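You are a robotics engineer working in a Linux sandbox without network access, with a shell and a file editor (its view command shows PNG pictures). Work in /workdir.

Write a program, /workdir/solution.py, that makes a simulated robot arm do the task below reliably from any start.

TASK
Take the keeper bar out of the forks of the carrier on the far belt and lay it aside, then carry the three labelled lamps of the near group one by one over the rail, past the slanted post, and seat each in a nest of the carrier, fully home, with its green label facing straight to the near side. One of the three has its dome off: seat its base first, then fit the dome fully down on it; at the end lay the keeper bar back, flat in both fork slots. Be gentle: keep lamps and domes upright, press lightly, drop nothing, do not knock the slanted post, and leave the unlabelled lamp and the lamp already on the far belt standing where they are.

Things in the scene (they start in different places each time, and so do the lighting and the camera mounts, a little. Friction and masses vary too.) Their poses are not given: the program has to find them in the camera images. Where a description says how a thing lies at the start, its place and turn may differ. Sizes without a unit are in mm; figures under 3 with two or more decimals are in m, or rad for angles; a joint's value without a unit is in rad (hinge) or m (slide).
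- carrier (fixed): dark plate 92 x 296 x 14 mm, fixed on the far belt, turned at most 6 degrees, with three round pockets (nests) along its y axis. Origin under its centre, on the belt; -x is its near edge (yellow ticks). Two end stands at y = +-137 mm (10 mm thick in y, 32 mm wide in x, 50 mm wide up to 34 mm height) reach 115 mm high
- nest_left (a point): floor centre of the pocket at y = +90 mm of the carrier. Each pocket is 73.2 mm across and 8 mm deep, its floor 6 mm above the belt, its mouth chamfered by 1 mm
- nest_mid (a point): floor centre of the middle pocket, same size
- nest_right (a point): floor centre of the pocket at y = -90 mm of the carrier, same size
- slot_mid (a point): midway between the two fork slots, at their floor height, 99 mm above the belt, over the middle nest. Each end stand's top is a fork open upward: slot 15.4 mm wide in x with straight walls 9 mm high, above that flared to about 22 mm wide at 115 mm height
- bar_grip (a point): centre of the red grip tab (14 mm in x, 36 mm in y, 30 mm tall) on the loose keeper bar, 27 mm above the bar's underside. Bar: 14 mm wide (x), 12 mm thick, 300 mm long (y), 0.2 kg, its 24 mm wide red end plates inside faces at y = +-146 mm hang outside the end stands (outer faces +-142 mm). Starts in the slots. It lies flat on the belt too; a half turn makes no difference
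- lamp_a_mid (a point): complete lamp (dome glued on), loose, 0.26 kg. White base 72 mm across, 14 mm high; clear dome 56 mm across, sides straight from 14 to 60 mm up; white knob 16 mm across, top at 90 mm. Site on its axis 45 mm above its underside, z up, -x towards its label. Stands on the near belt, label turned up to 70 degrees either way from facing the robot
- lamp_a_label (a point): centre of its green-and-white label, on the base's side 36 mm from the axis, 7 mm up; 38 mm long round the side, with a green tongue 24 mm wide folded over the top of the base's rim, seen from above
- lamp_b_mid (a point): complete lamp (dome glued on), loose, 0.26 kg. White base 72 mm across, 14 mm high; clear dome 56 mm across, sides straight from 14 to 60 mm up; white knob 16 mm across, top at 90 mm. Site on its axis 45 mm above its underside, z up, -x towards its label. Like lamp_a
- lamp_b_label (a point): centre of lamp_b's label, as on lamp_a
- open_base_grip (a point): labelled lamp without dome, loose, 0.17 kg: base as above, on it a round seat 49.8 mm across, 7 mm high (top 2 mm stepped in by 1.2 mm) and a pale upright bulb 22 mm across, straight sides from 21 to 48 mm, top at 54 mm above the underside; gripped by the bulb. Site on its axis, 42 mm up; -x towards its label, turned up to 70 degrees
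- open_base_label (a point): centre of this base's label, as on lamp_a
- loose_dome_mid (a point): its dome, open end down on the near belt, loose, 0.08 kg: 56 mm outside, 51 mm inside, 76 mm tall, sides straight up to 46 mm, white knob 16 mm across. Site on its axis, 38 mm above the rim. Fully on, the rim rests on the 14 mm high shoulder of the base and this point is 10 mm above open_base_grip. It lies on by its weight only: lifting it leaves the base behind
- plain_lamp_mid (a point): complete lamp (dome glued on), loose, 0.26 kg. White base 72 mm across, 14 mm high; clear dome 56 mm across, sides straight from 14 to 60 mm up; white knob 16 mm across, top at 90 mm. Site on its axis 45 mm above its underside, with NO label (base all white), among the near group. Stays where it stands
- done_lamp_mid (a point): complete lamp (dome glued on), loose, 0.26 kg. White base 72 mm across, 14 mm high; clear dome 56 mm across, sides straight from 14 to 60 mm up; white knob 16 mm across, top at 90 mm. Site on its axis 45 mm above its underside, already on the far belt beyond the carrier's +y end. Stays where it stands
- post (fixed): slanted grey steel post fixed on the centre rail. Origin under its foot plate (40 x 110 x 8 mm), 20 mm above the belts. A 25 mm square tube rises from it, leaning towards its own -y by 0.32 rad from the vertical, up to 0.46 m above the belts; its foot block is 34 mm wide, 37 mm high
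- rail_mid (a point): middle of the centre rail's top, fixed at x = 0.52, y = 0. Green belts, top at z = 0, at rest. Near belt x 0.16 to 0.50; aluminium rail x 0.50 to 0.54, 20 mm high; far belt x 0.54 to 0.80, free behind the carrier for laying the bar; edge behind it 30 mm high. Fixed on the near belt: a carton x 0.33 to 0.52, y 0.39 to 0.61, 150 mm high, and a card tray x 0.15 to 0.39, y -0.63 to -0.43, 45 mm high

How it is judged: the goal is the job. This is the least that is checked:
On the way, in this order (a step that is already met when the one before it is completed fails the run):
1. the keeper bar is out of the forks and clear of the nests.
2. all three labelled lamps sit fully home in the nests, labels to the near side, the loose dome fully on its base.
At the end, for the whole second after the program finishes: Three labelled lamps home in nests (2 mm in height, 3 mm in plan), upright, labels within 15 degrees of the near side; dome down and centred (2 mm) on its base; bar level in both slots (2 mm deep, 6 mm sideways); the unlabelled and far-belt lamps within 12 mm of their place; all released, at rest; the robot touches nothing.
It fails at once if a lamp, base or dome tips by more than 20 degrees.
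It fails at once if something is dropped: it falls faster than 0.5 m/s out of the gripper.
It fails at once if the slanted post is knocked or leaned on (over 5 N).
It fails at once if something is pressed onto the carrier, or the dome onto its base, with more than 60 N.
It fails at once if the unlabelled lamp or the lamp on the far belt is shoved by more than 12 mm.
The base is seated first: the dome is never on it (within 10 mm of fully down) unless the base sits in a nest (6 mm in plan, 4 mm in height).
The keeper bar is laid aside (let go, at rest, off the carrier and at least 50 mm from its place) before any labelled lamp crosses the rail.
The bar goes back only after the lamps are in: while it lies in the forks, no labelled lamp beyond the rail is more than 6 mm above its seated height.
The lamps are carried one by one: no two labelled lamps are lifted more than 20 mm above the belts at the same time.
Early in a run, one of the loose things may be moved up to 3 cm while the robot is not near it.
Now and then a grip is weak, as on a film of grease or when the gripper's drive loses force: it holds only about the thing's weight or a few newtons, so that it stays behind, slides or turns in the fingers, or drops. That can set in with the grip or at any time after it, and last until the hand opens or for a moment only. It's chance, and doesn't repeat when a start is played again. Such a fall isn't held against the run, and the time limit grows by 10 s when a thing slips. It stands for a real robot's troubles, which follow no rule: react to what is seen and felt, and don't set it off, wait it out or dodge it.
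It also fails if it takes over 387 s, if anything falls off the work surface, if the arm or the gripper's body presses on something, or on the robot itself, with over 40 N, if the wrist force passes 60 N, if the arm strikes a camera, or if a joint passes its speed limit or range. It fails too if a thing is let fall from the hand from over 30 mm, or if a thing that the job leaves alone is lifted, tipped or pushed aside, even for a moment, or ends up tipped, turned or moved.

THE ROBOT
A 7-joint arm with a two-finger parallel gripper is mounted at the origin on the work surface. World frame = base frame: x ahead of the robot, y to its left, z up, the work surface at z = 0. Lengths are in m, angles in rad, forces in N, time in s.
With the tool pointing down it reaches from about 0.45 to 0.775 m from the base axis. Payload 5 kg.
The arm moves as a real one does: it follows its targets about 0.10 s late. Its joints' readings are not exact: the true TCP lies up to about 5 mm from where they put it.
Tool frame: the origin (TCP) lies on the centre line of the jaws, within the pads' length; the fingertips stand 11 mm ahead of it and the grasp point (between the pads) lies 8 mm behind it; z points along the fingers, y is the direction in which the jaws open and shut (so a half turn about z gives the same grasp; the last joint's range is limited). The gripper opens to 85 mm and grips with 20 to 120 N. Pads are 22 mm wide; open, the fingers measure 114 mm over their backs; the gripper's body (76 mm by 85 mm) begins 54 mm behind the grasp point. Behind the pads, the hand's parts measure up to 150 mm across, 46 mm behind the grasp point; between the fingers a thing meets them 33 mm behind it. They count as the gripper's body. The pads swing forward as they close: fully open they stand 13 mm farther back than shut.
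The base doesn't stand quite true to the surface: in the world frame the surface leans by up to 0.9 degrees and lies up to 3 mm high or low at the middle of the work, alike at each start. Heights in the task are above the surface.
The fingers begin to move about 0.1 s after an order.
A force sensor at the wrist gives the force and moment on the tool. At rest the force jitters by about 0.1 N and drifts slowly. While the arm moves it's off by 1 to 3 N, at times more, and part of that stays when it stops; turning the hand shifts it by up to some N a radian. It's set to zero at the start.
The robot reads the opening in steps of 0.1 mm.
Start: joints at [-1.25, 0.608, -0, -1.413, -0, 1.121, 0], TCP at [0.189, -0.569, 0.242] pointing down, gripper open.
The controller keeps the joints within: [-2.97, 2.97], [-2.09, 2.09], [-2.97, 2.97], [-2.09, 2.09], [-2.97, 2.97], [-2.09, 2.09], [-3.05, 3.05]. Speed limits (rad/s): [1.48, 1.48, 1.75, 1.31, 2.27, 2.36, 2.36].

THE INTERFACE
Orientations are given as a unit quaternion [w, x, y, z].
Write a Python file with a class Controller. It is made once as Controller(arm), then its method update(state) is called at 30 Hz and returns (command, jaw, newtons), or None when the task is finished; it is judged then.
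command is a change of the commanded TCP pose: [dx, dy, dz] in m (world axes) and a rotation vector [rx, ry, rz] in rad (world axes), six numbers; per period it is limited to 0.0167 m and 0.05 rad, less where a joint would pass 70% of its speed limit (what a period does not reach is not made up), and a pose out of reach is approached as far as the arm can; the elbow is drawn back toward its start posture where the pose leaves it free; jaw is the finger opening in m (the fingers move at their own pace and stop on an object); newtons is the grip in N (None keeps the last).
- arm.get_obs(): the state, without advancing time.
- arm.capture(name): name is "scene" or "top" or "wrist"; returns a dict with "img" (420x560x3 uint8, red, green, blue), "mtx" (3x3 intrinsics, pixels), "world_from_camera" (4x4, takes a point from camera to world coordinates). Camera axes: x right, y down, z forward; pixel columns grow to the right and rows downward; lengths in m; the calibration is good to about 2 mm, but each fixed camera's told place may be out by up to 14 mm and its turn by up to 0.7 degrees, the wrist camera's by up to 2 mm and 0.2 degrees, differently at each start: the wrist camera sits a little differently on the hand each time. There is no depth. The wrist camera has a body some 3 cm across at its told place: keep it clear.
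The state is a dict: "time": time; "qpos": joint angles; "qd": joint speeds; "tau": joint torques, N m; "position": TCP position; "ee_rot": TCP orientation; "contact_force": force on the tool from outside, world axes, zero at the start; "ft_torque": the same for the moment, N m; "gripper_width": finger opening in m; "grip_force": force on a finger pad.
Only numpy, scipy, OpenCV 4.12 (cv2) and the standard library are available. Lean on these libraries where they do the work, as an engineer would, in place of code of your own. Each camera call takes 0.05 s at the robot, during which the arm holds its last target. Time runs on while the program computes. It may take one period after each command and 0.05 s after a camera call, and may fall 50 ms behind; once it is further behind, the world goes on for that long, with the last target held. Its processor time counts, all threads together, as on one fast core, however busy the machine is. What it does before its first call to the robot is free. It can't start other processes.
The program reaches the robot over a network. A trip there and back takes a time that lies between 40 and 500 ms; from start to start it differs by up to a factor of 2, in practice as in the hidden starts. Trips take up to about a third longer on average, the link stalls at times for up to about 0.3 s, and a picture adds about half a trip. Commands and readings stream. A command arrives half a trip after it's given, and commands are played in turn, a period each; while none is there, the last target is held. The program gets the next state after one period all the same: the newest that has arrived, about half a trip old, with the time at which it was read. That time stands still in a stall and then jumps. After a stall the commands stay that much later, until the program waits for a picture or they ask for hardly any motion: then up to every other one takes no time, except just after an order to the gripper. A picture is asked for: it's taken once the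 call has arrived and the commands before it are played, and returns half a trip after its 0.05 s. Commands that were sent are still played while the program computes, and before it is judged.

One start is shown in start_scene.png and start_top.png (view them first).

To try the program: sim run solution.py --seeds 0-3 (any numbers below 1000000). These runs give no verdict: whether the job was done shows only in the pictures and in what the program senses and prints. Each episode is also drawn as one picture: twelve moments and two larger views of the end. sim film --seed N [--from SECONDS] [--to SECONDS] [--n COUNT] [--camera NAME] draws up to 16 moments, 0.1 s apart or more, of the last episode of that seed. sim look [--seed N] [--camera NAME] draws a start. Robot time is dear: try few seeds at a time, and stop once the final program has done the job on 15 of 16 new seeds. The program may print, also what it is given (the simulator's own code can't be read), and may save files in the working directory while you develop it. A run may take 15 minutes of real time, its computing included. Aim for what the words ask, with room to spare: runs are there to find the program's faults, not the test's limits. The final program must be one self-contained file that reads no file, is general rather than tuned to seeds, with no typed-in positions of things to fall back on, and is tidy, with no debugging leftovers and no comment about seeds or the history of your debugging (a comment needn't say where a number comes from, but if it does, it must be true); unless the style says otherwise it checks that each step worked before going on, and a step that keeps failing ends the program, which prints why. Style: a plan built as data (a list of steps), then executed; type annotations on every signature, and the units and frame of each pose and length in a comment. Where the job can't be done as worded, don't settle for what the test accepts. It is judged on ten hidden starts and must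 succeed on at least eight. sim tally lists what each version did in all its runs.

View /workdir/start_scene.png

View /workdir/start_top.png

```bash
cd /workdir; ls -la; sim --help; sim run --help; sim look --help; sim film --help; nproc; python3 -V; python3 -c "import matplotlib"
```

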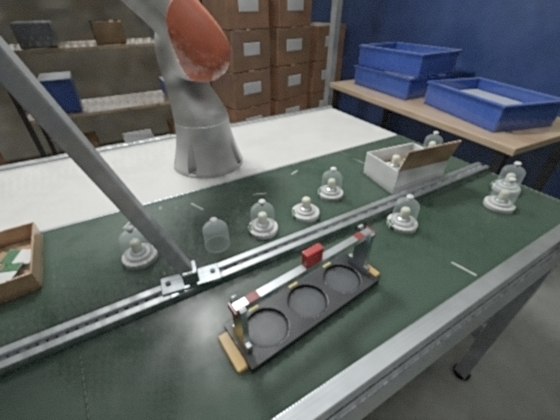

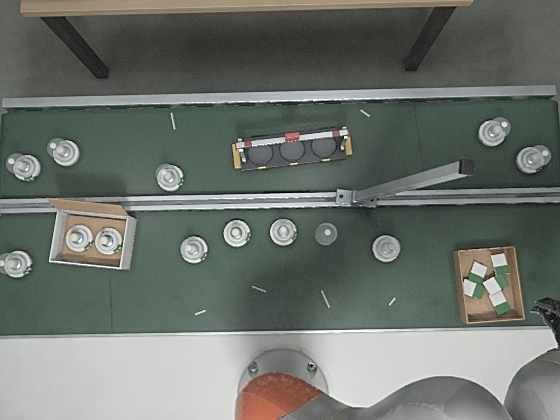

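```text
total 660
drwxr-xr-x  3 agent agent   4096 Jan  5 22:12 .
drwxr-xr-x 23 root  root    4096 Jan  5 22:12 ..
drwxr-xr-x  2 agent agent   4096 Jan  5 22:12 pics
-rw-r--r--  1 agent agent 329946 Jan  1  1970 start_scene.png
-rw-r--r--  1 agent agent 328007 Jan  1  1970 start_top.png
usage: sim [-h] {run,look,film,tally} ...

positional arguments:
  {run,look,film,tally}

options:
  -h, --help            show this help message and exit
usage: sim run [-h] [--seeds SEEDS] [--film] program

positional arguments:
  program

options:
  -h, --help     show this help message and exit
  --seeds SEEDS
  --film
usage: sim look [-h] [--seed SEED] [--camera CAMERA]

options:
  -h, --help       show this help message and exit
  --seed SEED
  --camera CAMERA
usage: sim film [-h] [--seed SEED] [--from START] [--to STOP] [--n N]
                [--camera CAMERA]

options:
  -h, --help       show this help message and exit
  --seed SEED
  --from START
  --to STOP
  --n N
  --camera CAMERA
4
Python 3.13.15
Traceback (most recent call last):
  File "<string>", line 1, in <module>
    import matplotlib
ModuleNotFoundError: No module named 'matplotlib'
```

```bash
cd /workdir; for s in 1 2 3 4 5 6; do sim look --seed $s --camera top; done; sim look --seed 1 --camera wrist; ls pics; sim tally; pip list 2>/dev/null
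```

```text
picture: /workdir/pics/look_1.png
picture: /workdir/pics/look_2.png
picture: /workdir/pics/look_3.png
picture: /workdir/pics/look_4.png
picture: /workdir/pics/look_5.png
picture: /workdir/pics/look_6.png
picture: /workdir/pics/look_7.png
look_1.png
look_2.png
look_3.png
look_4.png
look_5.png
look_6.png
look_7.png
no runs yet
```

```bash
cd /workdir; python3 -c "
import cv2,numpy as np
im=[cv2.imread(f'pics/look_{i}.png') for i in range(1,8)]
print([i.shape for i in im])
cv2.imwrite('m.png',np.vstack([np.hstack(im[0:3]),np.hstack(im[3:6])]))"
```

View /workdir/m.png

View /workdir/pics/look_7.png

```text
[(420, 560, 3), (420, 560, 3), (420, 560, 3), (420, 560, 3), (420, 560, 3), (420, 560, 3), (420, 560, 3)]
```

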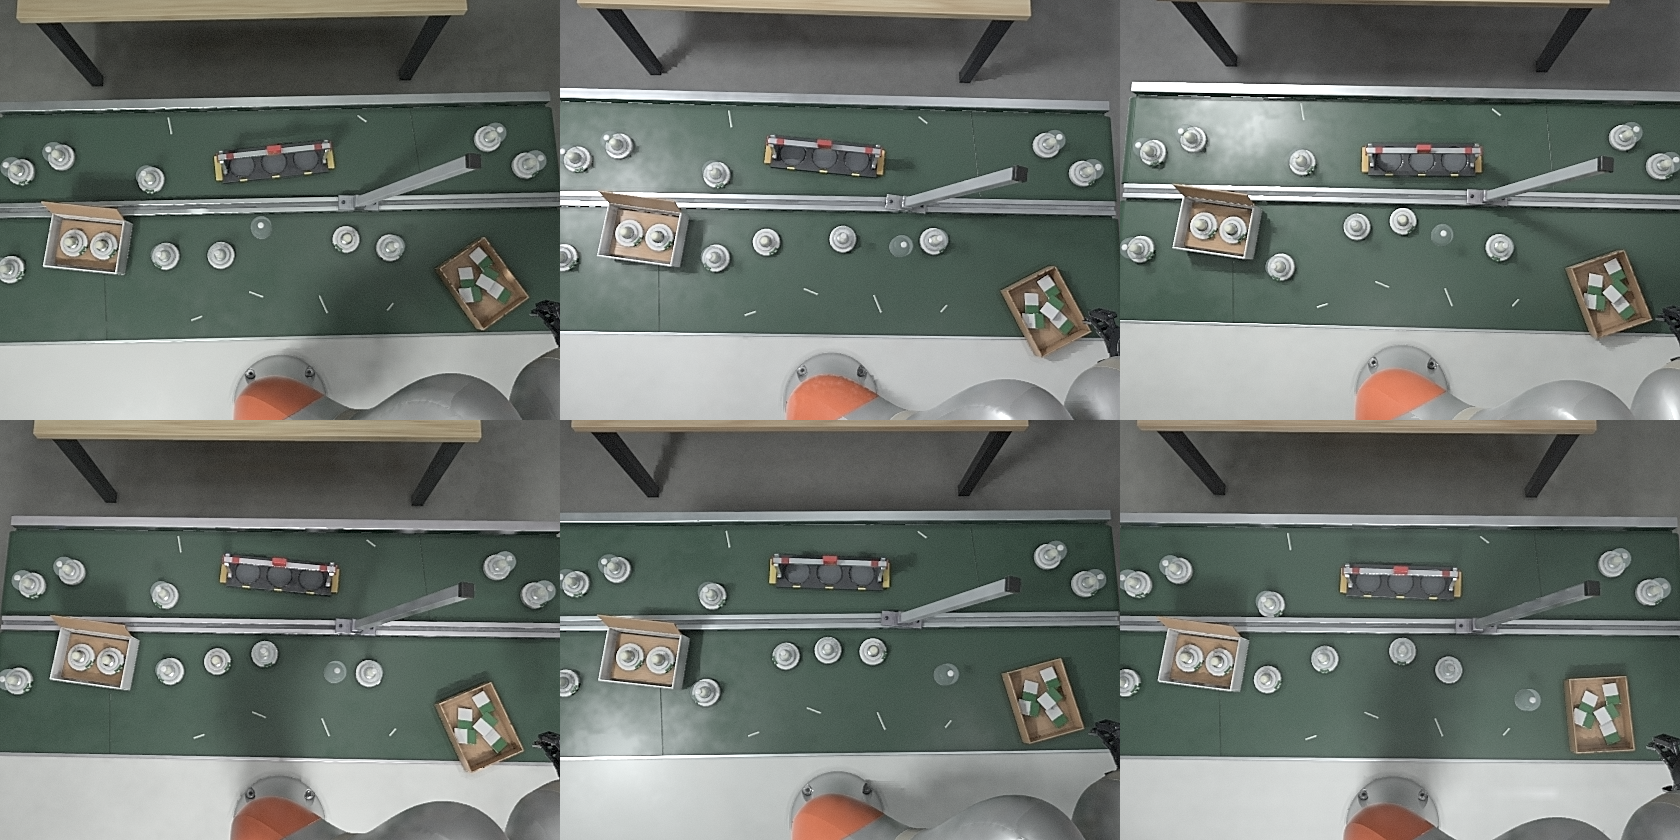

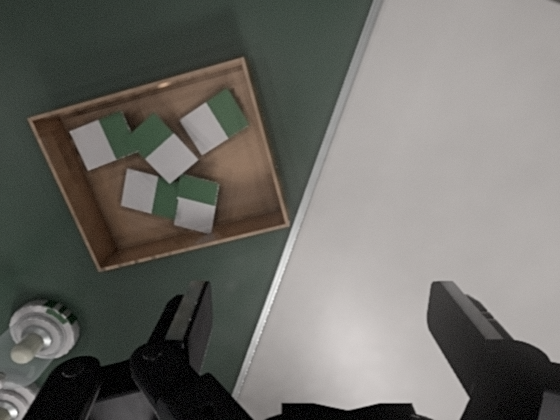

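```bash
cd /workdir; mkdir -p dev; cat > dev/p0.py <<'E'
import numpy as np, pickle
np.set_printoptions(precision=4,suppress=True)
class Controller:
    def __init__(s,arm):
        s.arm=arm
    def update(s,st):
        print(st)
        d={n:s.arm.capture(n) for n in ('top','scene','wrist')}
        for n in d: print(n,d[n].keys(),d[n]['mtx'],d[n]['world_from_camera'],sep='\n')
        d['st']=st
        print(s.arm.get_obs()['time'])
        pickle.dump(d,open('/workdir/dev/p0.pkl','wb'))
        return None
E
sim run dev/p0.py --seeds 1; ls dev
```

```text
seed 1: ran (3.52 s)
  peaks (forces smoothed over 0.04 s; joint_speed as a share of its limit): {'wrist_N': 0.03, 'joint_speed': 0.0}
  printed:
    {'time': 0.0, 'qpos': array([-1.25  ,  0.6078,  0.    , -1.4132,  0.    ,  1.1206, -0.    ]), 'qd': array([-0.0032,  0.0001,  0.0037,  0.0036,  0.0021,  0.0031,  0.0014]), 'tau': array([  0.6186, -58.4   ,  -0.2347,  23.8543,  -0.6238,   0.0208,
             0.0042]), 'position': array([ 0.1892, -0.5694,  0.2423]), 'ee_rot': array([-0.    ,  0.811 , -0.5851, -0.    ]), 'contact_force': array([0., 0., 0.]), 'ft_torque': array([ 0.0042, -0.0097,  0.0029]), 'grip_force': 0.0, 'gripper_width': 0.08541}
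    top
    dict_keys(['img', 'mtx', 'world_from_camera'])
    [[480.4239   0.     276.7343]
     [  0.     480.4239 212.6828]
     [  0.       0.       1.    ]]
    [[-0.0197 -0.9884  0.1508  0.2899]
     [-0.9998  0.0198 -0.0007  0.0196]
     [-0.0023 -0.1508 -0.9886  1.3094]
     [ 0.      0.      0.      1.    ]]
    scene
    dict_keys(['img', 'mtx', 'world_from_camera'])
    [[288.0317   0.     278.3109]
     [  0.     288.0317 207.7966]
     [  0.       0.       1.    ]]
    [[ 0.5225  0.4465 -0.7264  0.9418]
     [ 0.8527 -0.2723  0.4459 -0.2715]
     [ 0.0013 -0.8523 -0.523   0.4198]
     [ 0.      0.      0.      1.    ]]
    wrist
    dict_keys(['img', 'mtx', 'world_from_camera'])
    [[375.6039   0.     280.0306]
     [  0.     375.6039 206.3653]
     [  0.       0.       1.    ]]
    [[-0.9488 -0.2995 -0.1001  0.2306]
     [-0.3158  0.8998  0.301  -0.6408]
     [-0.0001  0.3172 -0.9484  0.3738]
     [ 0.      0.      0.      1.    ]]
    1.9
1 run
p0.pkl
p0.py
```

```bash
cd /workdir; cat > dev/base.py <<'E'
import numpy as np, pickle, cv2
from scipy.spatial.transform import Rotation as Rot
np.set_printoptions(precision=4,suppress=True,linewidth=150)
def quat(q): return Rot.from_quat([q[1],q[2],q[3],q[0]]).as_matrix()
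def down(y):
    c,s=np.cos(y),np.sin(y); return np.array([[c,s,0],[s,-c,0],[0,0,-1.]])
class Base:
    def __init__(s,arm):
        s.arm=arm; s.g=None; s.jaw=0.085; s.N=20; s.log=[]; s.pics=[]
    def update(s,st):
        s.st=st
        if s.g is None:
            s.p=st['position'].copy(); s.R=quat(st['ee_rot']); s.yaw=np.arctan2(s.R[1,0],s.R[0,0]); s.g=s.run()
        try: c=next(s.g)
        except StopIteration:
            import os
            i=0
            while os.path.exists(f'/workdir/dev/{s.NAME}_{i}.pkl'): i+=1
            pickle.dump((s.log,s.pics),open(f'/workdir/dev/{s.NAME}_{i}.pkl','wb')); return None
        s.log.append(dict(st,cmd=s.p.copy(),jaw=s.jaw))
        return c,s.jaw,s.N
    def to(s,p,yaw):
        R=down(yaw); c=np.r_[p-s.p,Rot.from_matrix(R@s.R.T).as_rotvec()]; s.p=np.array(p,float); s.R=R; s.yaw=yaw; return c
    def move(s,p,yaw=None,v=0.2,w=0.7):
        p=np.array(p,float); yaw=s.yaw if yaw is None else yaw
        p0,y0=s.p.copy(),s.yaw
        n=int(30*max(np.linalg.norm(p-p0)/v,abs(yaw-y0)/w,0.4))
        for i in range(1,n+1):
            u=0.5-0.5*np.cos(np.pi*i/n); yield s.to(p0+u*(p-p0),y0+u*(yaw-y0))
    def hold(s,n):
        for i in range(n): yield np.zeros(6)
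    def snap(s,name='wrist',n=12):
        yield from s.hold(n)
        d=s.arm.capture(name); d['name']=name; d['st']=s.arm.get_obs(); d['cmd']=s.p.copy(); d['yaw']=s.yaw; s.pics.append(d)
        print(len(s.pics)-1,name,round(d['st']['time'],2),s.p,d['st']['position']-s.p,d['st']['qpos'],d['st']['contact_force'])
        return d
E
cat dev/base.py > dev/p1.py; cat >> dev/p1.py <<'E'
class Controller(Base):
    NAME='p1'
    def run(s):
        yield from s.snap('top',0)
        yield from s.snap('scene',0)
        pol=lambda r,a,z:[r*np.cos(a),r*np.sin(a),z]
        yield from s.move(pol(.42,-.9,.25),-.9)
        for a in (-.55,-.18,.18,.55):
            yield from s.move(pol(.41,a,.24),a)
            yield from s.snap()
        yield from s.move([.55,0.02,.22],0)
        yield from s.snap()
        yield from s.move([.62,0.0,.18],0)
        yield from s.snap()
        yield from s.move([.62,0.0,.18],np.pi/2)
        yield from s.snap()
        yield from s.move([.62,0.0,.18],-np.pi/2)
        yield from s.snap()
        for a in (0,.3):
            yield from s.move(pol(.46,a,.13),a-np.pi/2)
            yield from s.snap()
E
sim run dev/p1.py --seeds 2-3
cat > dev/show.py <<'E'
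import pickle,sys,cv2,numpy as np
def sheet(ims,fn='/workdir/m.png',c=3):
    ims=list(ims)
    while len(ims)%c: ims.append(np.zeros_like(ims[0]))
    cv2.imwrite(fn,np.vstack([np.hstack(ims[i:i+c]) for i in range(0,len(ims),c)])[:,:,::-1])
if __name__=='__main__':
    log,pics=pickle.load(open(sys.argv[1],'rb'))[:2]
    idx=eval(sys.argv[2]) if len(sys.argv)>2 else range(len(pics))
    k=float(sys.argv[3]) if len(sys.argv)>3 else 1
    sheet([cv2.putText(cv2.resize(pics[i]['img'],None,fx=k,fy=k,interpolation=cv2.INTER_CUBIC),str(i),(5,20),0,.7,(255,255,0),2) for i in idx],sys.argv[4] if len(sys.argv)>4 else '/workdir/m.png',c=min(len(idx),3 if k<1.3 else 2))
E
python3 dev/show.py dev/p1_0.pkl "range(12)" 1 m.png;python3 dev/show.py dev/p1_1.pkl "range(12)" 1 m2.png
```

View /workdir/m.png

View /workdir/m2.png

```text
seed 2: ran (28.72 s)
  peaks (forces smoothed over 0.04 s; joint_speed as a share of its limit): {'wrist_N': 4.65, 'joint_speed': 0.68}
  printed:
    0 top 0.47 [ 0.1892 -0.5694  0.2423] [-0. -0.  0.] [-1.25    0.6078 -0.     -1.4132 -0.      1.1206 -0.    ] [0.0465 0.0574 0.0769]
    1 scene 1.19 [ 0.1892 -0.5694  0.2423] [-0. -0.  0.] [-1.25    0.6078 -0.     -1.4132 -0.      1.1206 -0.    ] [-0.0023 -0.2057  0.1423]
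    2 wrist 4.23 [ 0.3495 -0.2143  0.24  ] [-0. -0.  0.] [-0.7764  0.2252  0.2558 -2.0004 -0.0709  0.9242  0.066 ] [-0.1664  1.0998  0.3036]
    3 wrist 6.11 [ 0.4034 -0.0734  0.24  ] [-0.  0. -0.] [-0.4839  0.2307  0.3442 -2.0005 -0.0967  0.9258  0.09  ] [-0.1264  1.6062  0.1843]
    4 wrist 8.04 [0.4034 0.0734 0.24  ] [-0.  0.  0.] [-0.1896  0.2368  0.4195 -2.0005 -0.1196  0.9276  0.1115] [-0.6325  2.1473  0.0024]
    5 wrist 9.87 [0.3495 0.2143 0.24  ] [-0. -0.  0.] [ 0.1114  0.2449  0.4992 -2.0005 -0.1453  0.9301  0.1353] [-1.2705  2.4873  0.1496]
    6 wrist 12.48 [0.55 0.02 0.22] [-0.  0. -0.] [-0.05    0.5327  0.119  -1.6051 -0.0713  1.008   0.0908] [-0.2116  1.9723  0.0758]
    7 wrist 14.12 [0.62 0.   0.18] [-0. -0.  0.] [-0.0503  0.7233  0.0793 -1.3921 -0.0612  1.0285  0.0408] [-0.4251  1.9161 -0.175 ]
    8 wrist 17.5 [0.62 0.   0.18] [-0.  0.  0.] [-0.1484  0.7337  0.2351 -1.3921 -0.1821  1.037  -1.4497] [-2.895   1.9434 -0.1053]
    9 wrist 23.31 [0.62 0.   0.18] [-0. -0.  0.] [ 0.1554  0.7349 -0.2463 -1.3921  0.1909  1.0379  1.444 ] [-0.4135 -0.6961  0.077 ]
    10 wrist 25.38 [0.46 0.   0.13] [ 0.0058 -0.      0.0018] [ 0.1615  0.524  -0.2008 -1.9226  0.1537  0.7096  1.4409] [-0.3173 -0.6692  0.0213]
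    11 wrist 27.07 [0.4395 0.1359 0.13  ] [ 0.0058 -0.      0.0018] [ 0.3688  0.5171 -0.0899 -1.9233  0.0686  0.704   1.5091] [-0.1926 -0.4957  0.0503]
seed 3: ran (25.95 s)
  peaks (forces smoothed over 0.04 s; joint_speed as a share of its limit): {'wrist_N': 3.66, 'joint_speed': 0.7}
  printed:
    0 top 0.36 [ 0.1892 -0.5694  0.2423] [ 0.  0. -0.] [-1.25    0.6078  0.     -1.4132 -0.      1.1206  0.    ] [-0.0117 -0.1352 -0.054 ]
    1 scene 0.8 [ 0.1892 -0.5694  0.2423] [-0.  0.  0.] [-1.25    0.6078  0.     -1.4132  0.      1.1206  0.    ] [ 0.0426 -0.0632 -0.0374]
    2 wrist 3.69 [ 0.3495 -0.2143  0.24  ] [-0.  0.  0.] [-0.7733  0.2251  0.2523 -2.0004 -0.0699  0.9242  0.0651] [-1.1508  0.2906 -0.2625]
    3 wrist 5.36 [ 0.4034 -0.0734  0.24  ] [0. 0. 0.] [-0.5158  0.2335  0.3807 -2.0004 -0.1077  0.9266  0.1003] [-1.6144  0.0922 -0.4372]
    4 wrist 7.06 [0.4034 0.0734 0.24  ] [-0.  0. -0.] [-0.2252  0.2408  0.4606 -2.0004 -0.1327  0.929   0.1236] [-1.9634  0.0725 -0.0085]
    5 wrist 8.72 [0.3495 0.2143 0.24  ] [-0.  0. -0.] [ 0.093   0.2475  0.5207 -2.0004 -0.1525  0.931   0.142 ] [-2.515  -0.4703 -0.2844]
    6 wrist 11.07 [0.55 0.02 0.22] [ 0. -0.  0.] [-0.0605  0.5334  0.1335 -1.605  -0.0801  1.0085  0.0974] [-1.8549  0.2539 -0.2911]
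    7 wrist 12.38 [0.62 0.   0.18] [-0. -0. -0.] [-0.0567  0.7237  0.0893 -1.3921 -0.0691  1.0288  0.046 ] [-1.8843  0.1986 -0.2529]
    8 wrist 15.7 [0.62 0.   0.18] [-0.  0.  0.] [-0.1506  0.7341  0.2387 -1.3921 -0.185   1.0372 -1.4479] [-2.3979 -1.9568 -0.2379]
    9 wrist 21.17 [0.62 0.   0.18] [-0. -0.  0.] [ 0.155   0.7348 -0.2457 -1.3921  0.1905  1.0379  1.4442] [ 0.2693 -0.4199 -0.2745]
    10 wrist 22.96 [0.46 0.   0.13] [ 0.0059 -0.      0.0018] [ 0.1623  0.5241 -0.2019 -1.9225  0.1546  0.7098  1.4401] [ 0.2288 -0.4378 -0.1638]
    11 wrist 24.48 [0.4395 0.1359 0.13  ] [ 0.0059 -0.      0.0018] [ 0.3647  0.5169 -0.085  -1.9233  0.0648  0.704   1.5122] [ 0.1008 -0.1383 -0.3379]
seed 2 drawn, picture: /workdir/pics/film_3_2.png
seed 3 drawn, picture: /workdir/pics/film_3_3.png
2 run
```

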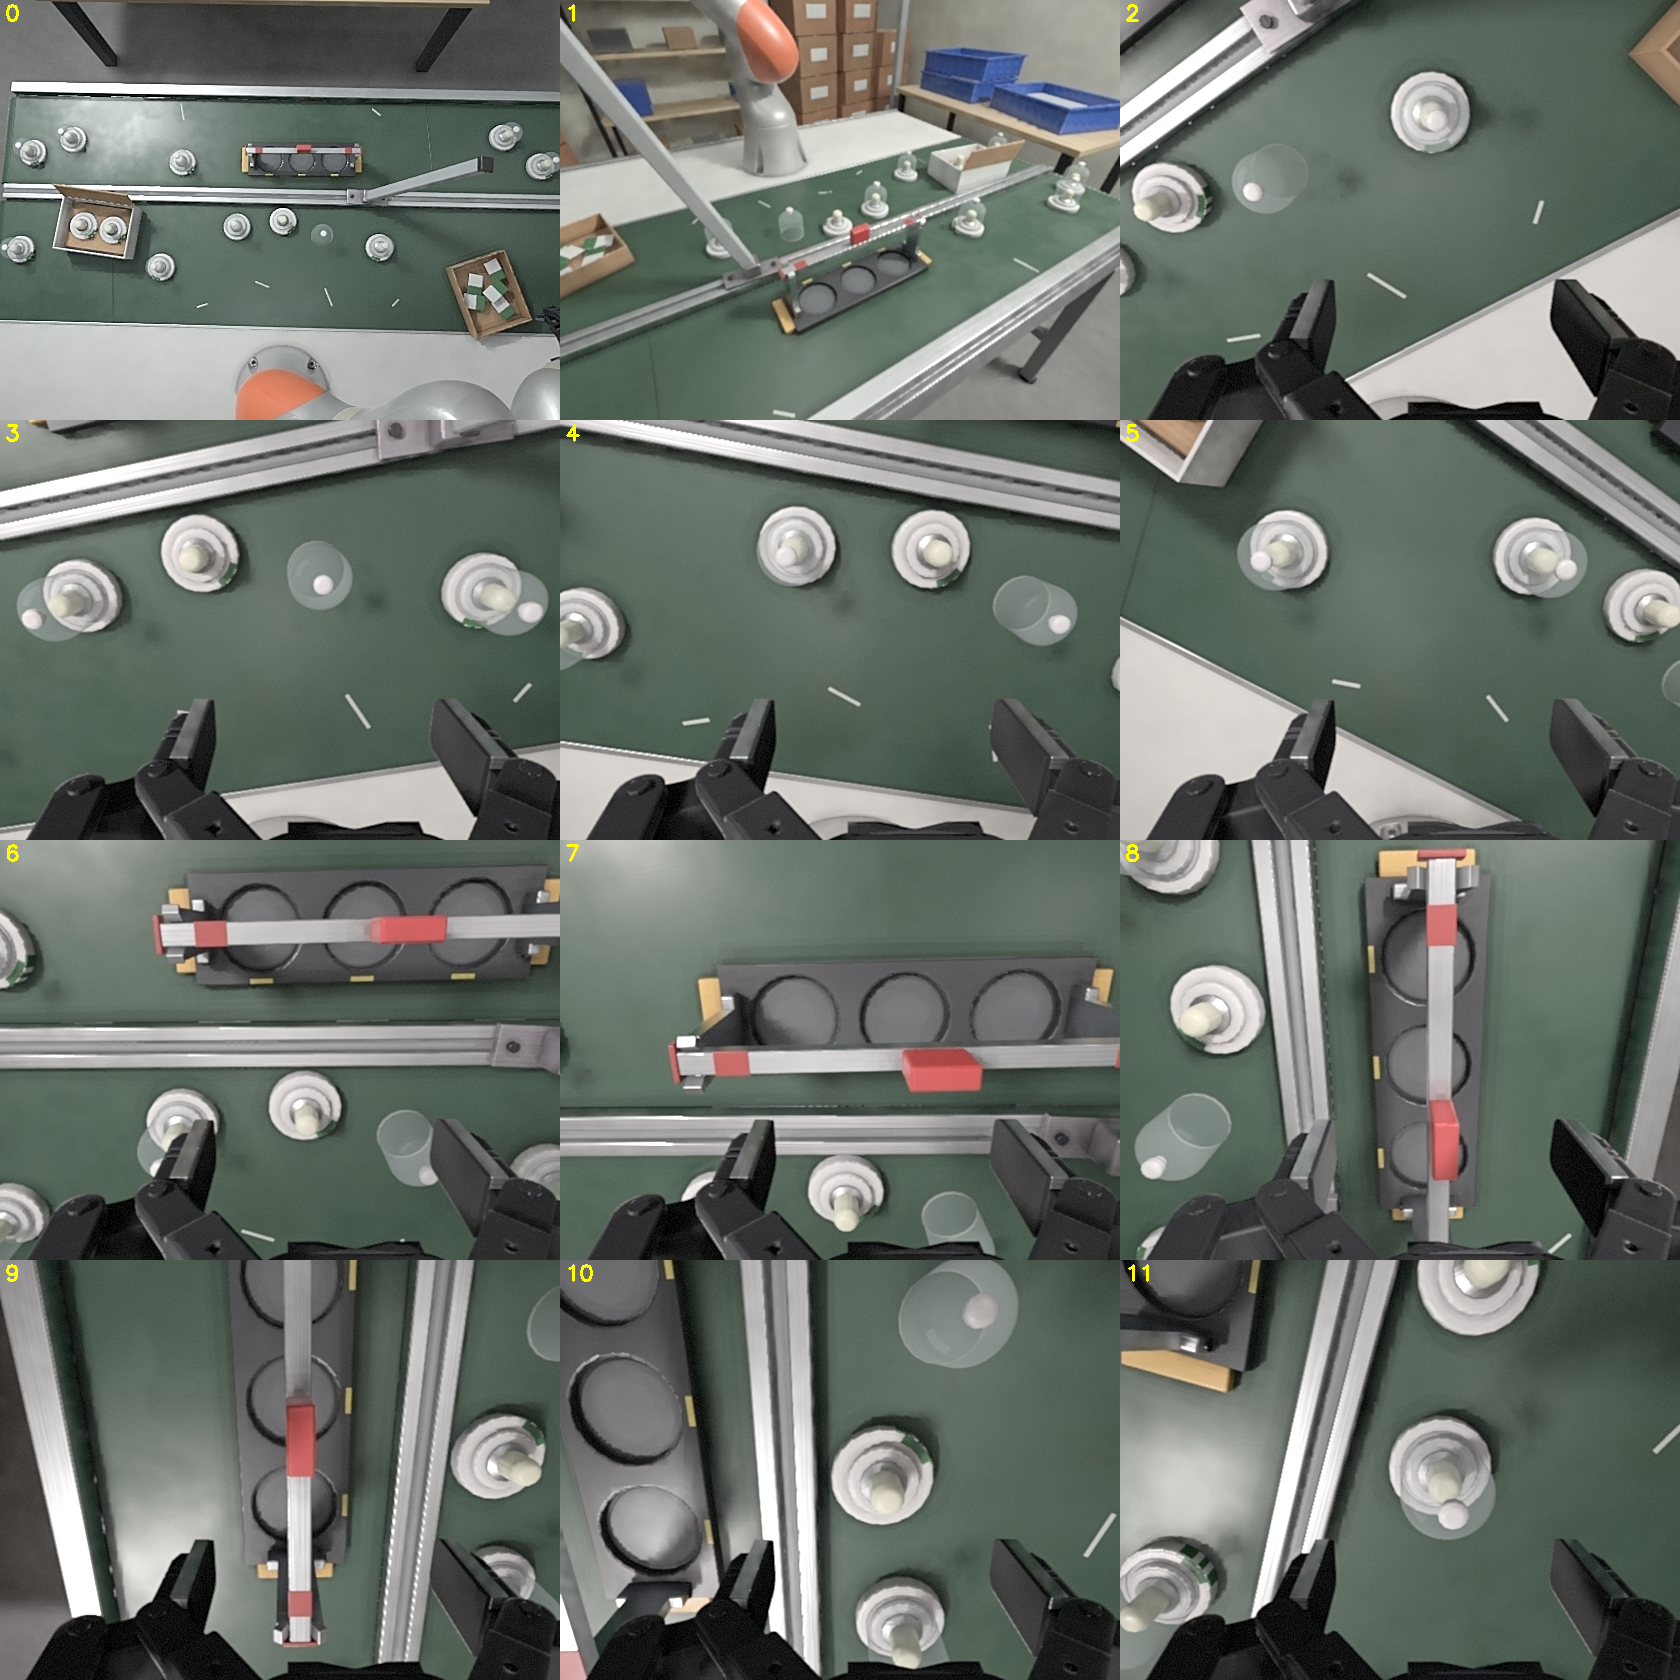

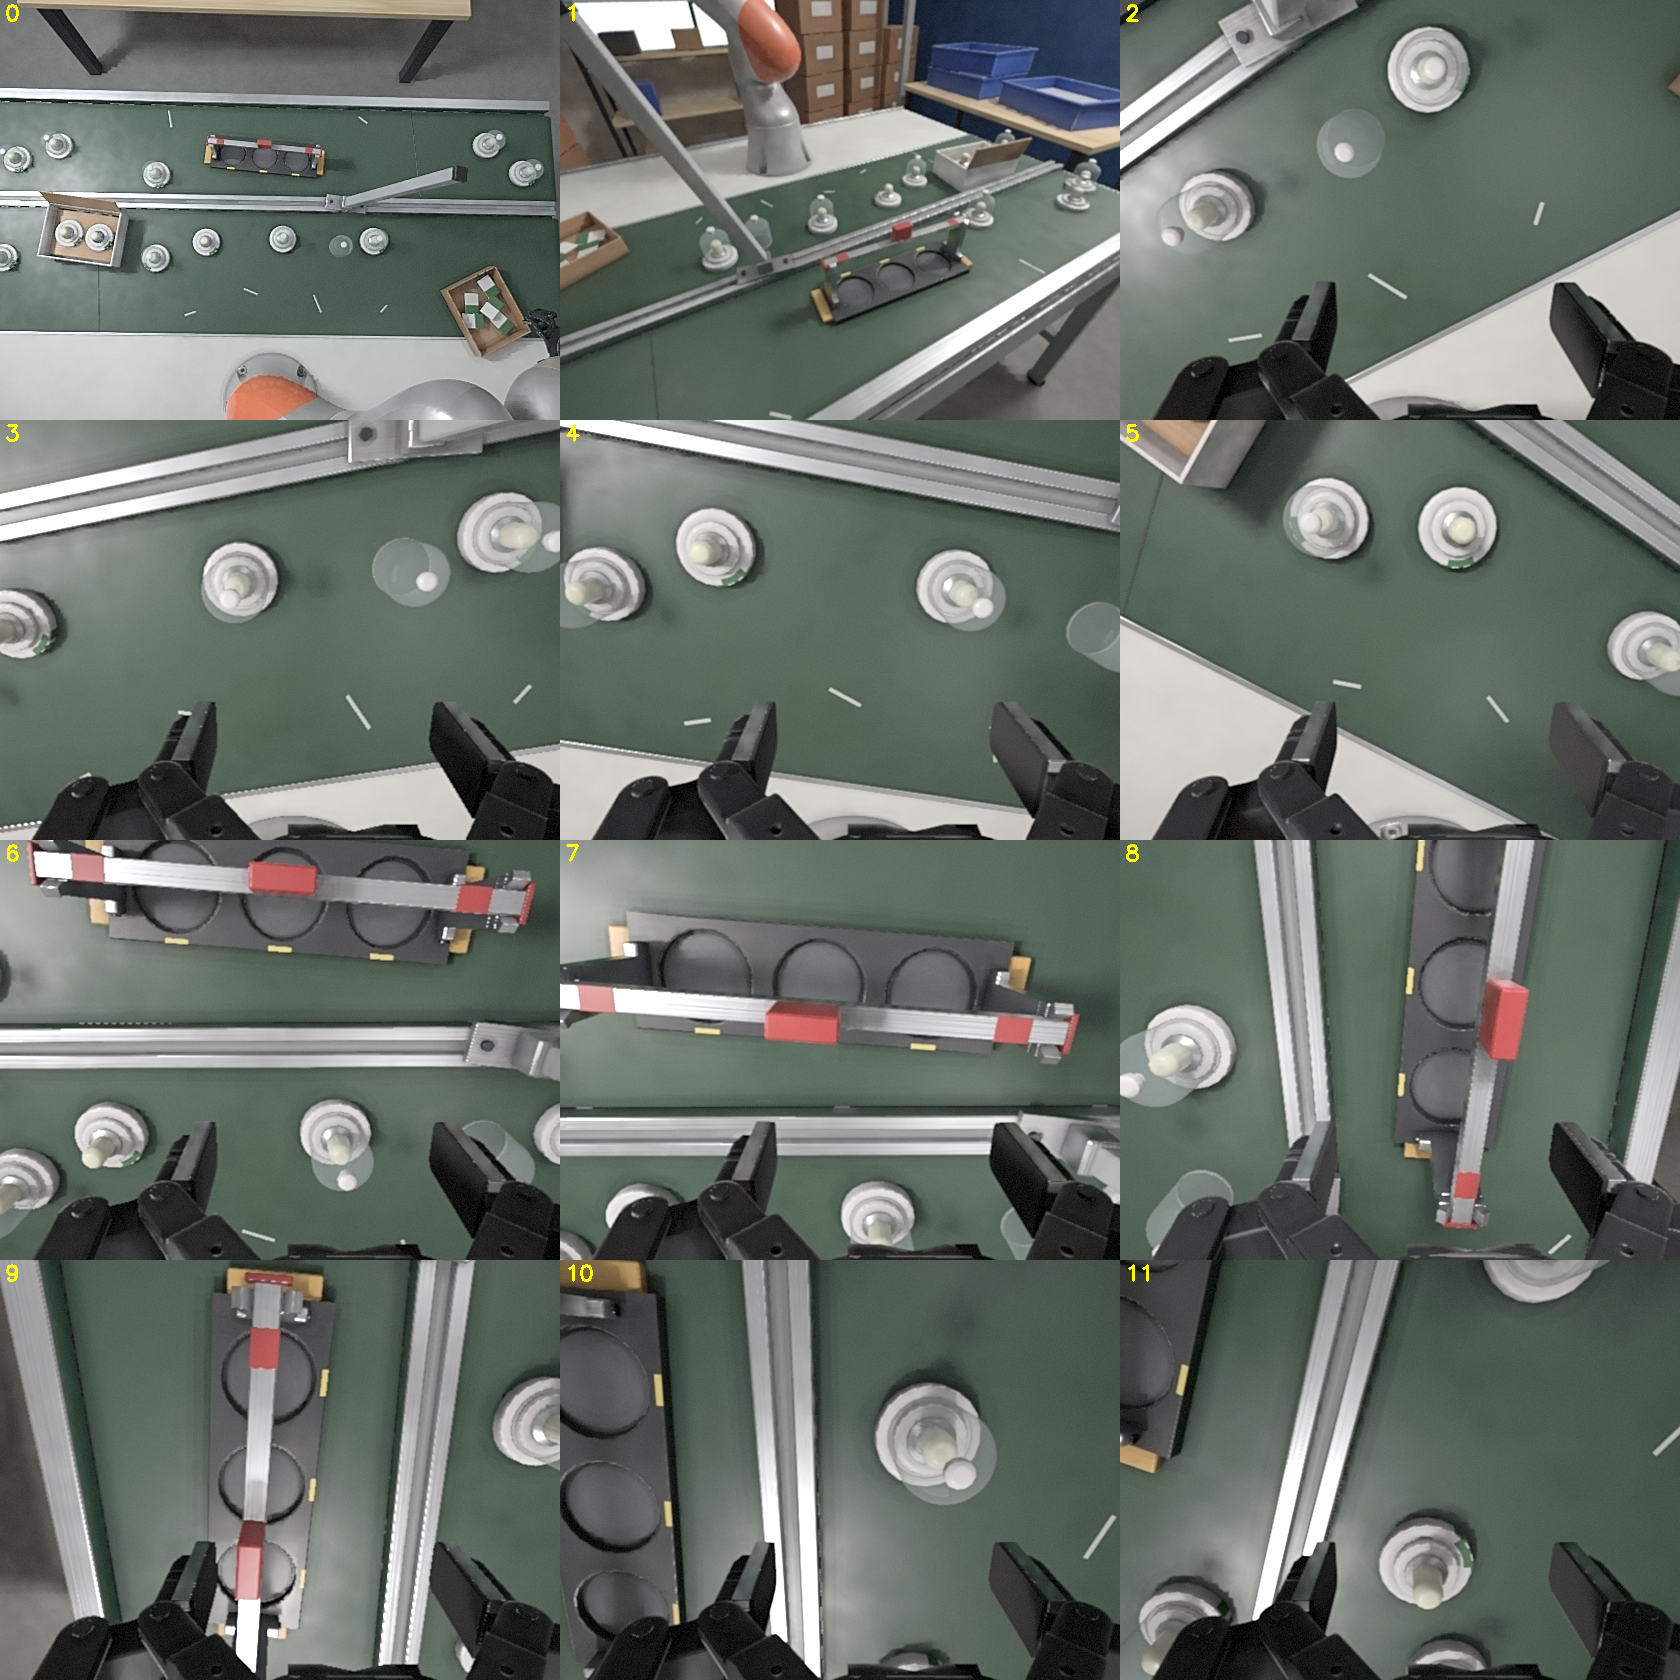

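```bash
cd /workdir; cat > dev/z.py <<'E'
import pickle,cv2,numpy as np,sys
sys.path.insert(0,'dev')
from show import sheet
from base import *
a=pickle.load(open('dev/p1_0.pkl','rb'))[1]; b=pickle.load(open('dev/p1_1.pkl','rb'))[1]
def c(p,x,y,h=80): 
    return cv2.resize(cv2.getRectSubPix(p['img'],(2*h,2*h),(x+.5,y+.5)),(560,560),interpolation=cv2.INTER_CUBIC)
sheet([c(a[10],325,215),c(a[11],325,220),c(a[10],70,150),c(a[10],400,70),c(a[4],475,190,60),c(b[9],268,115),c(a[8],320,70),c(a[3],490,175),c(b[8],380,180)])
for p in a[2:5]+a[8:10]+b[2:5]+b[8:10]:
    T=np.eye(4);T[:3,:3]=quat(p['st']['ee_rot']);T[:3,3]=p['st']['position']
    X=np.linalg.inv(T)@p['world_from_camera'];print(X[:3,3],Rot.from_matrix(X[:3,:3]).as_rotvec(),p['mtx'][[0,0,1],[0,2,2]])
E
python3 dev/z.py
```

View /workdir/m.png

View /workdir/pics/film_3_2.png

```text
[ 0.0808 -0.0168 -0.1314] [-0.2533 -0.2532  1.5554] [375.6039 280.0306 206.3653]
[ 0.0808 -0.0167 -0.1314] [-0.2533 -0.2533  1.5554] [375.6039 280.0306 206.3653]
[ 0.0808 -0.0167 -0.1315] [-0.2532 -0.2531  1.5554] [375.6039 280.0306 206.3653]
[ 0.0807 -0.0167 -0.1314] [-0.2532 -0.2533  1.5555] [375.6039 280.0306 206.3653]
[ 0.0808 -0.0167 -0.1314] [-0.2533 -0.2532  1.5554] [375.6039 280.0306 206.3653]
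[ 0.0808 -0.0167 -0.1314] [-0.2533 -0.2533  1.5555] [375.6039 280.0306 206.3653]
[ 0.0808 -0.0167 -0.1314] [-0.2532 -0.2533  1.5556] [375.6039 280.0306 206.3653]
[ 0.0808 -0.0168 -0.1314] [-0.2533 -0.2532  1.5554] [375.6039 280.0306 206.3653]
[ 0.0808 -0.0167 -0.1314] [-0.2533 -0.2533  1.5554] [375.6039 280.0306 206.3653]
[ 0.0808 -0.0167 -0.1314] [-0.2532 -0.2532  1.5554] [375.6039 280.0306 206.3653]
```

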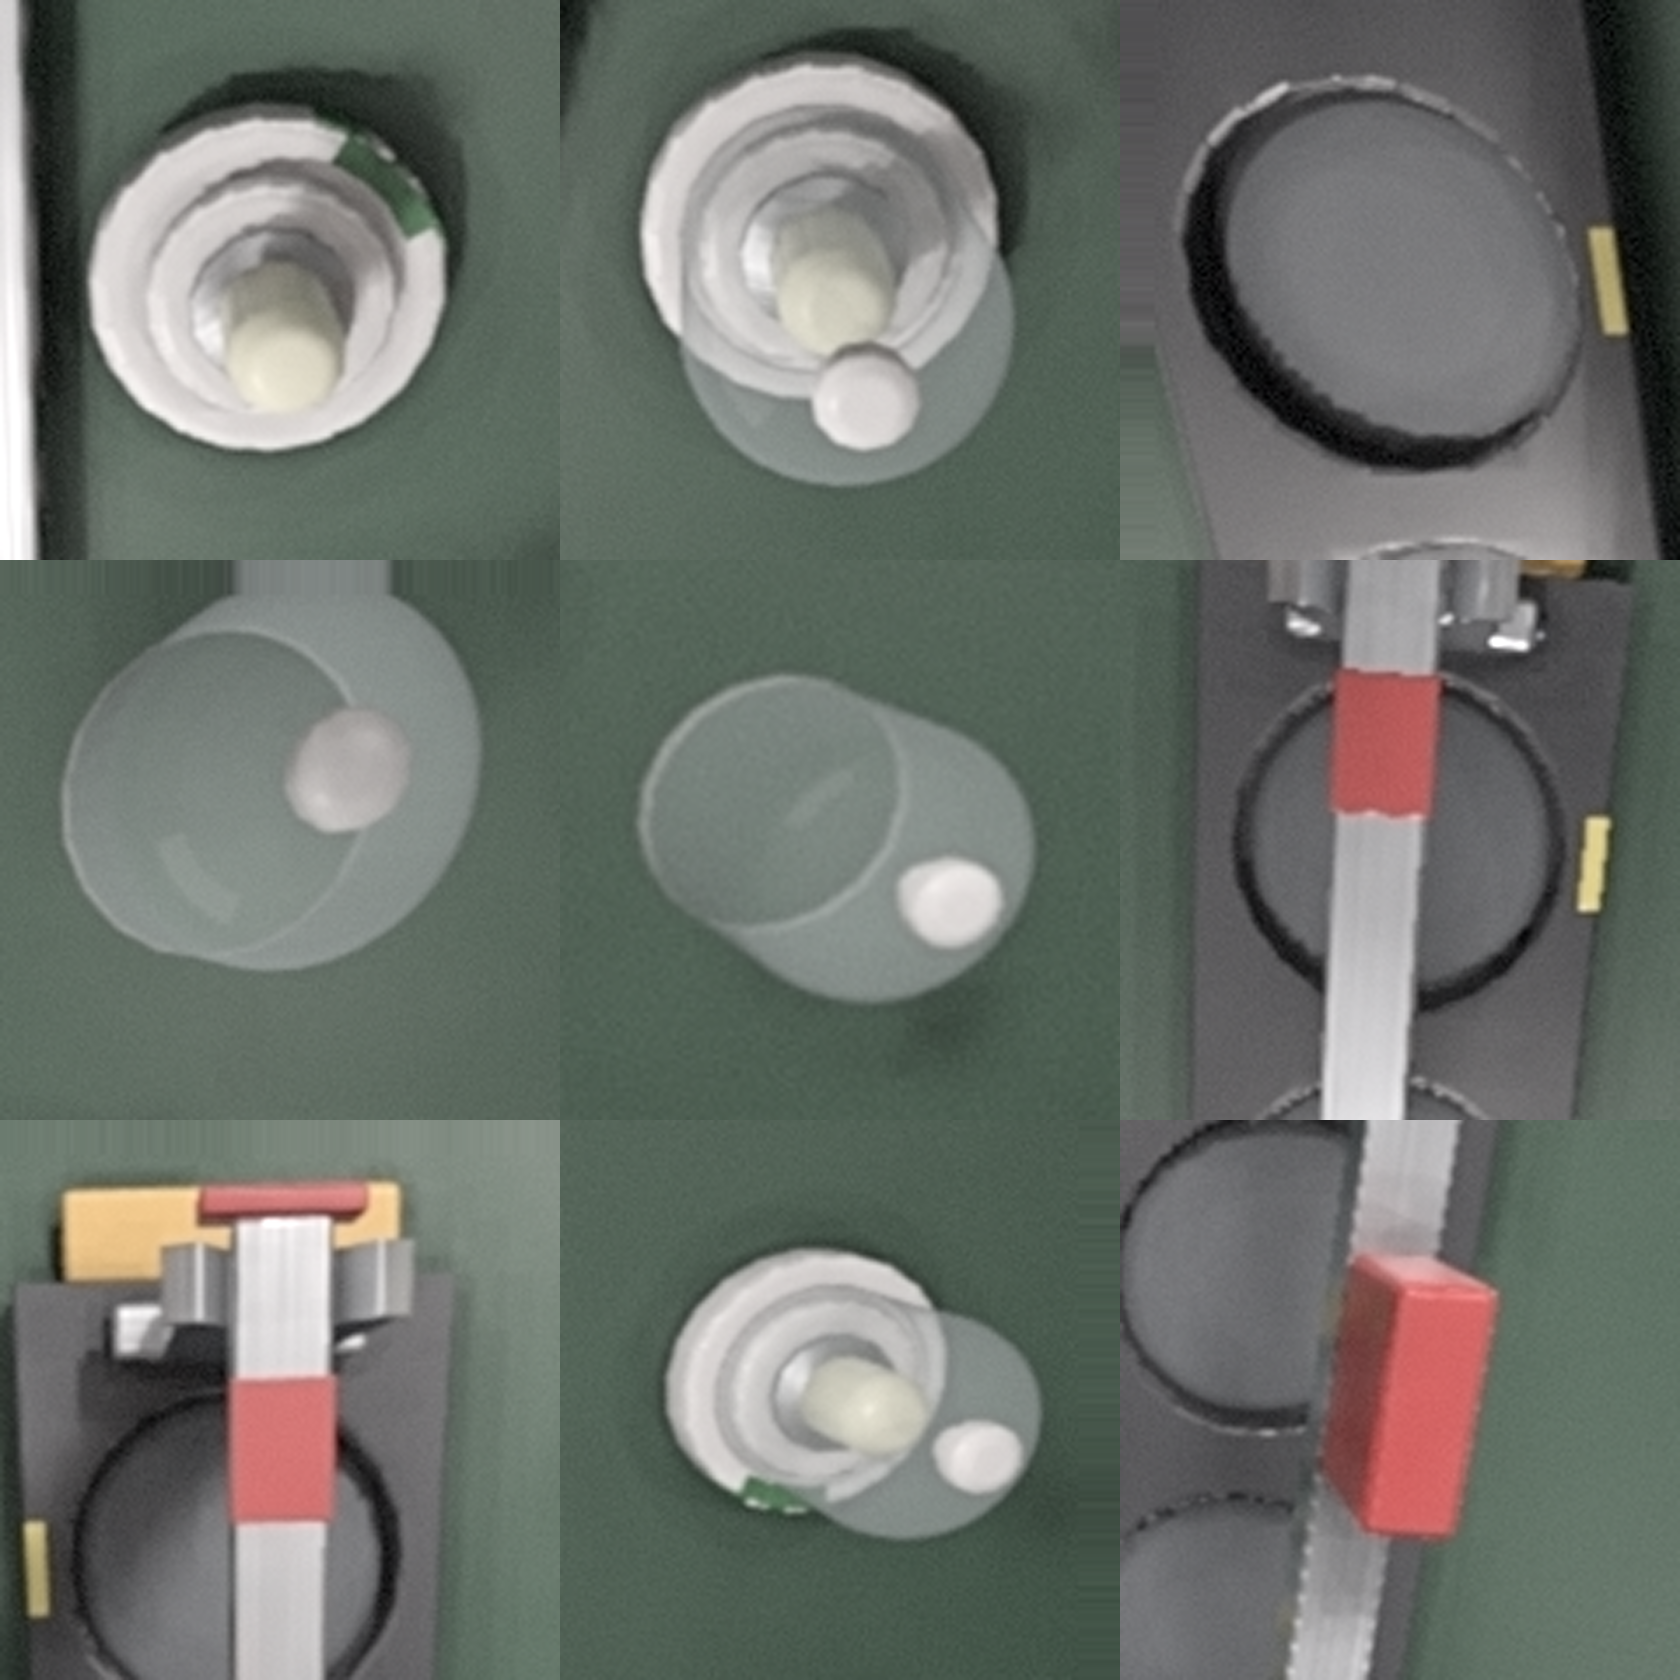

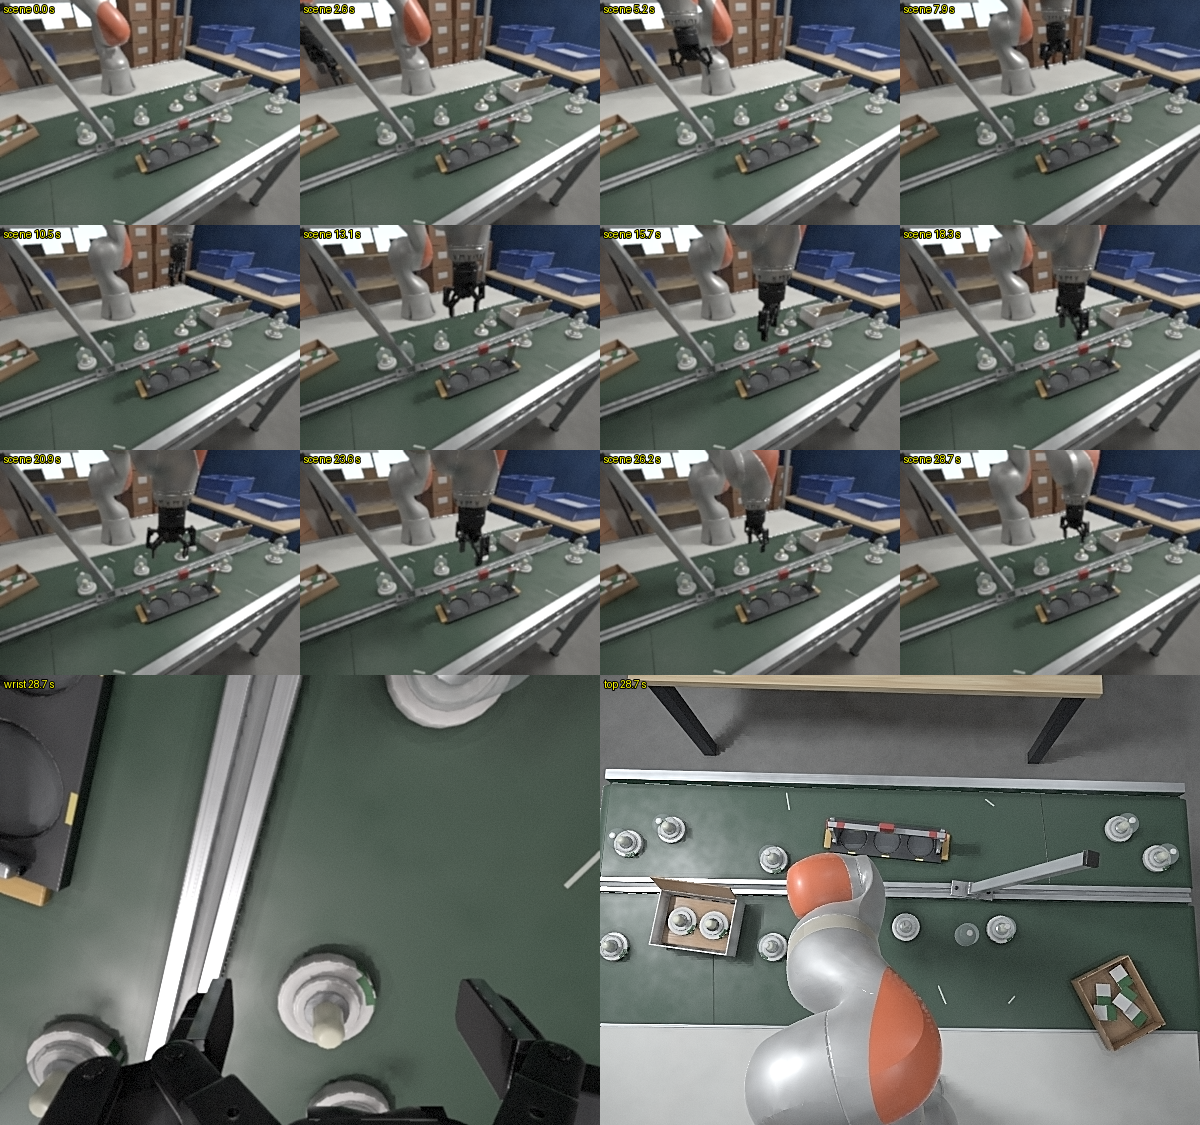

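```bash
cd /workdir; cat > dev/v.py <<'E'
import pickle,cv2,numpy as np,sys
sys.path.insert(0,'/workdir/dev')
from show import sheet
from base import *
from scipy.optimize import least_squares
from scipy import ndimage as ni
def proj(p,P):
    T=p['world_from_camera'];c=(P-T[:3,3])@T[:3,:3];u=c@p['mtx'].T;return u[...,:2]/u[...,2:]
def back(p,uv,z):
    T=p['world_from_camera'];uv=np.array(uv,float);d=np.concatenate([uv,np.ones_like(uv[...,:1])],-1)@np.linalg.inv(p['mtx']).T@T[:3,:3].T
    return T[:3,3]+d*((z-T[2,3])/d[...,2:])
def samp(im,uv): return cv2.remap(im,uv[...,0].astype('f4'),uv[...,1].astype('f4'),cv2.INTER_LINEAR)
def ortho(p,x0,x1,y0,y1,z,s=.001):
    X,Y=np.meshgrid(np.arange(x1,x0,-s),np.arange(y1,y0,-s),indexing='ij');P=np.dstack([X,Y,0*X+z]);return samp(p['img'],proj(p,P)),P
def rim(p,c,r=.036,reach=.004):
    g=p['img'].min(2).astype('f4')
    a=np.linspace(0,2*np.pi,120,endpoint=False);n=np.c_[np.cos(a),np.sin(a),0*a]
    c=np.array(c)
    for reach in (.005,.002):
        t=np.linspace(-reach,reach,41);P=c+n[:,None]*(r+t)[None,:,None]
        v=samp(g,proj(p,P));d=-ni.gaussian_filter1d(v,.0005/(t[1]-t[0]),axis=1,order=1,mode='nearest');k=d.argmax(1)
        E=P[np.arange(120),k]
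        f=least_squares(lambda q:np.hypot(*(E[:,:2]-q[:2]).T)-q[2],np.r_[c[:2],r],loss='cauchy',f_scale=.0003);c[:2]=f.x[:2];r=f.x[2]
    return c,r,np.mean(abs(f.fun)<.0005),proj(p,E)[abs(f.fun)<.0007]
def bases(p):
    o,P=ortho(p,.25,.7,-.4,.4,.014,.002);g=o.min(2).astype('f4')
    r=np.hypot(*np.mgrid[-22:23,-22:23]);t=(r<18).astype('f4')
    m=cv2.matchTemplate(g,t,cv2.TM_CCOEFF_NORMED);out=[]
    for i,j in np.argwhere((m>.75)&(m==ni.maximum_filter(m,21))): out.append(P[i+22,j+22])
    return out
E
cat > dev/a.py <<'E'
from v import *
for f in (0,1):
    a=pickle.load(open(f'dev/p1_{f}.pkl','rb'))[1];L=[]
    for i,p in enumerate(a):
        if i==1: continue
        for c in bases(p):
            c,r,q,_=rim(p,c);h=p['world_from_camera'][2,3]-.014;cam=p['world_from_camera'][:3,3]
            L.append((c[1],i,c[:2]*1e3,r*1e3,q,(cam+(c-cam)*.036/r)*1e3))
    for l in sorted(L,key=lambda l:l[0]): print(l[1],l[2].round(1),round(l[3],2),round(l[4],2),l[5].round(1))
    print()
E
python3 dev/a.py
```

```text
0 [ 388.5 -266.5] 37.01 0.64 [ 386.7 -258.8   49.8]
2 [ 388.4 -251. ] 36.5 0.72 [ 388.9 -250.9   18.9]
3 [ 372.  -245.4] 35.03 0.65 [ 368.8 -250.3    4.1]
0 [454.3  -2.3] 36.43 0.63 [452.7  -2.1  29.5]
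8 [453.3  10.9] 35.85 0.79 [452.7  10.6  12.7]
7 [452.5  11.3] 35.98 0.62 [452.4  11.3  13.8]
9 [454.   11.6] 35.74 0.69 [452.7  12.3  11.8]
10 [453.   11.7] 35.73 0.83 [452.7  12.4  12.1]
6 [452.6  11.9] 35.97 0.75 [452.4  11.9  13.7]
3 [452.4  12.1] 36.02 0.84 [452.4  12.1  14.2]
2 [452.7  12.4] 36.04 0.78 [452.7  12.2  14.4]
4 [452.1  12.7] 36.14 0.6 [452.3  13.1  15.4]
5 [451.7  18.4] 36.91 0.39 [450.7  24.6  22.8]
0 [435.7 123.2] 36.03 0.68 [435.6 123.1  15.2]
4 [432.9 137. ] 35.74 0.93 [432.6 137.2  11.4]
3 [433.  137.1] 35.66 0.93 [432.5 139.1  10.6]
5 [432.2 138. ] 35.63 0.74 [432.4 136.6  10.3]
0 [321.7 325. ] 36.24 0.57 [321.7 323.   22.7]
5 [317.3 337.3] 35.86 0.76 [316.9 337.6  12.6]

0 [ 434.5 -270.4] 36.59 0.5 [ 432.4 -265.5   35. ]
3 [ 421.  -268.4] 35.93 0.83 [ 420.9 -268.8   13.3]
2 [ 421.5 -268. ] 36.12 0.95 [ 421.5 -267.9   15.2]
8 [425.3 -21.3] 35.5 0.8 [422.8 -22.8   9.8]
0 [436.2 -21. ] 36.29 0.78 [435.2 -20.6  24.5]
3 [421.5 -20.5] 35.8 0.93 [421.1 -20.2  12. ]
7 [422.6 -20.3] 35.7 0.68 [420.2 -20.6  11.5]
6 [422.1 -20.1] 35.73 0.75 [420.5 -20.5  11.4]
4 [421.8 -19. ] 36.31 0.48 [422.3 -18.   17.1]
5 [421.4 -12.6] 36.1 0.48 [421.4 -11.7  15. ]
0 [424.6 187.2] 36.38 0.68 [423.4 185.6  27.6]
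6 [418.5 212.8] 35.7 0.68 [416.8 214.3  11.2]
4 [417.3 212.9] 35.67 0.86 [416.7 213.9  10.7]
5 [416.7 213.5] 35.93 0.84 [416.7 213.4  13.3]
4 [362.  317.9] 35.55 0.81 [360.5 320.6   9.5]
5 [361.7 318.1] 35.62 0.85 [361.1 318.6  10.1]
0 [378.9 321.6] 36.35 0.58 [378.2 318.8  26.7]
0 [608.8 330.5] 36.43 0.64 [605.2 327.   29.6]
```

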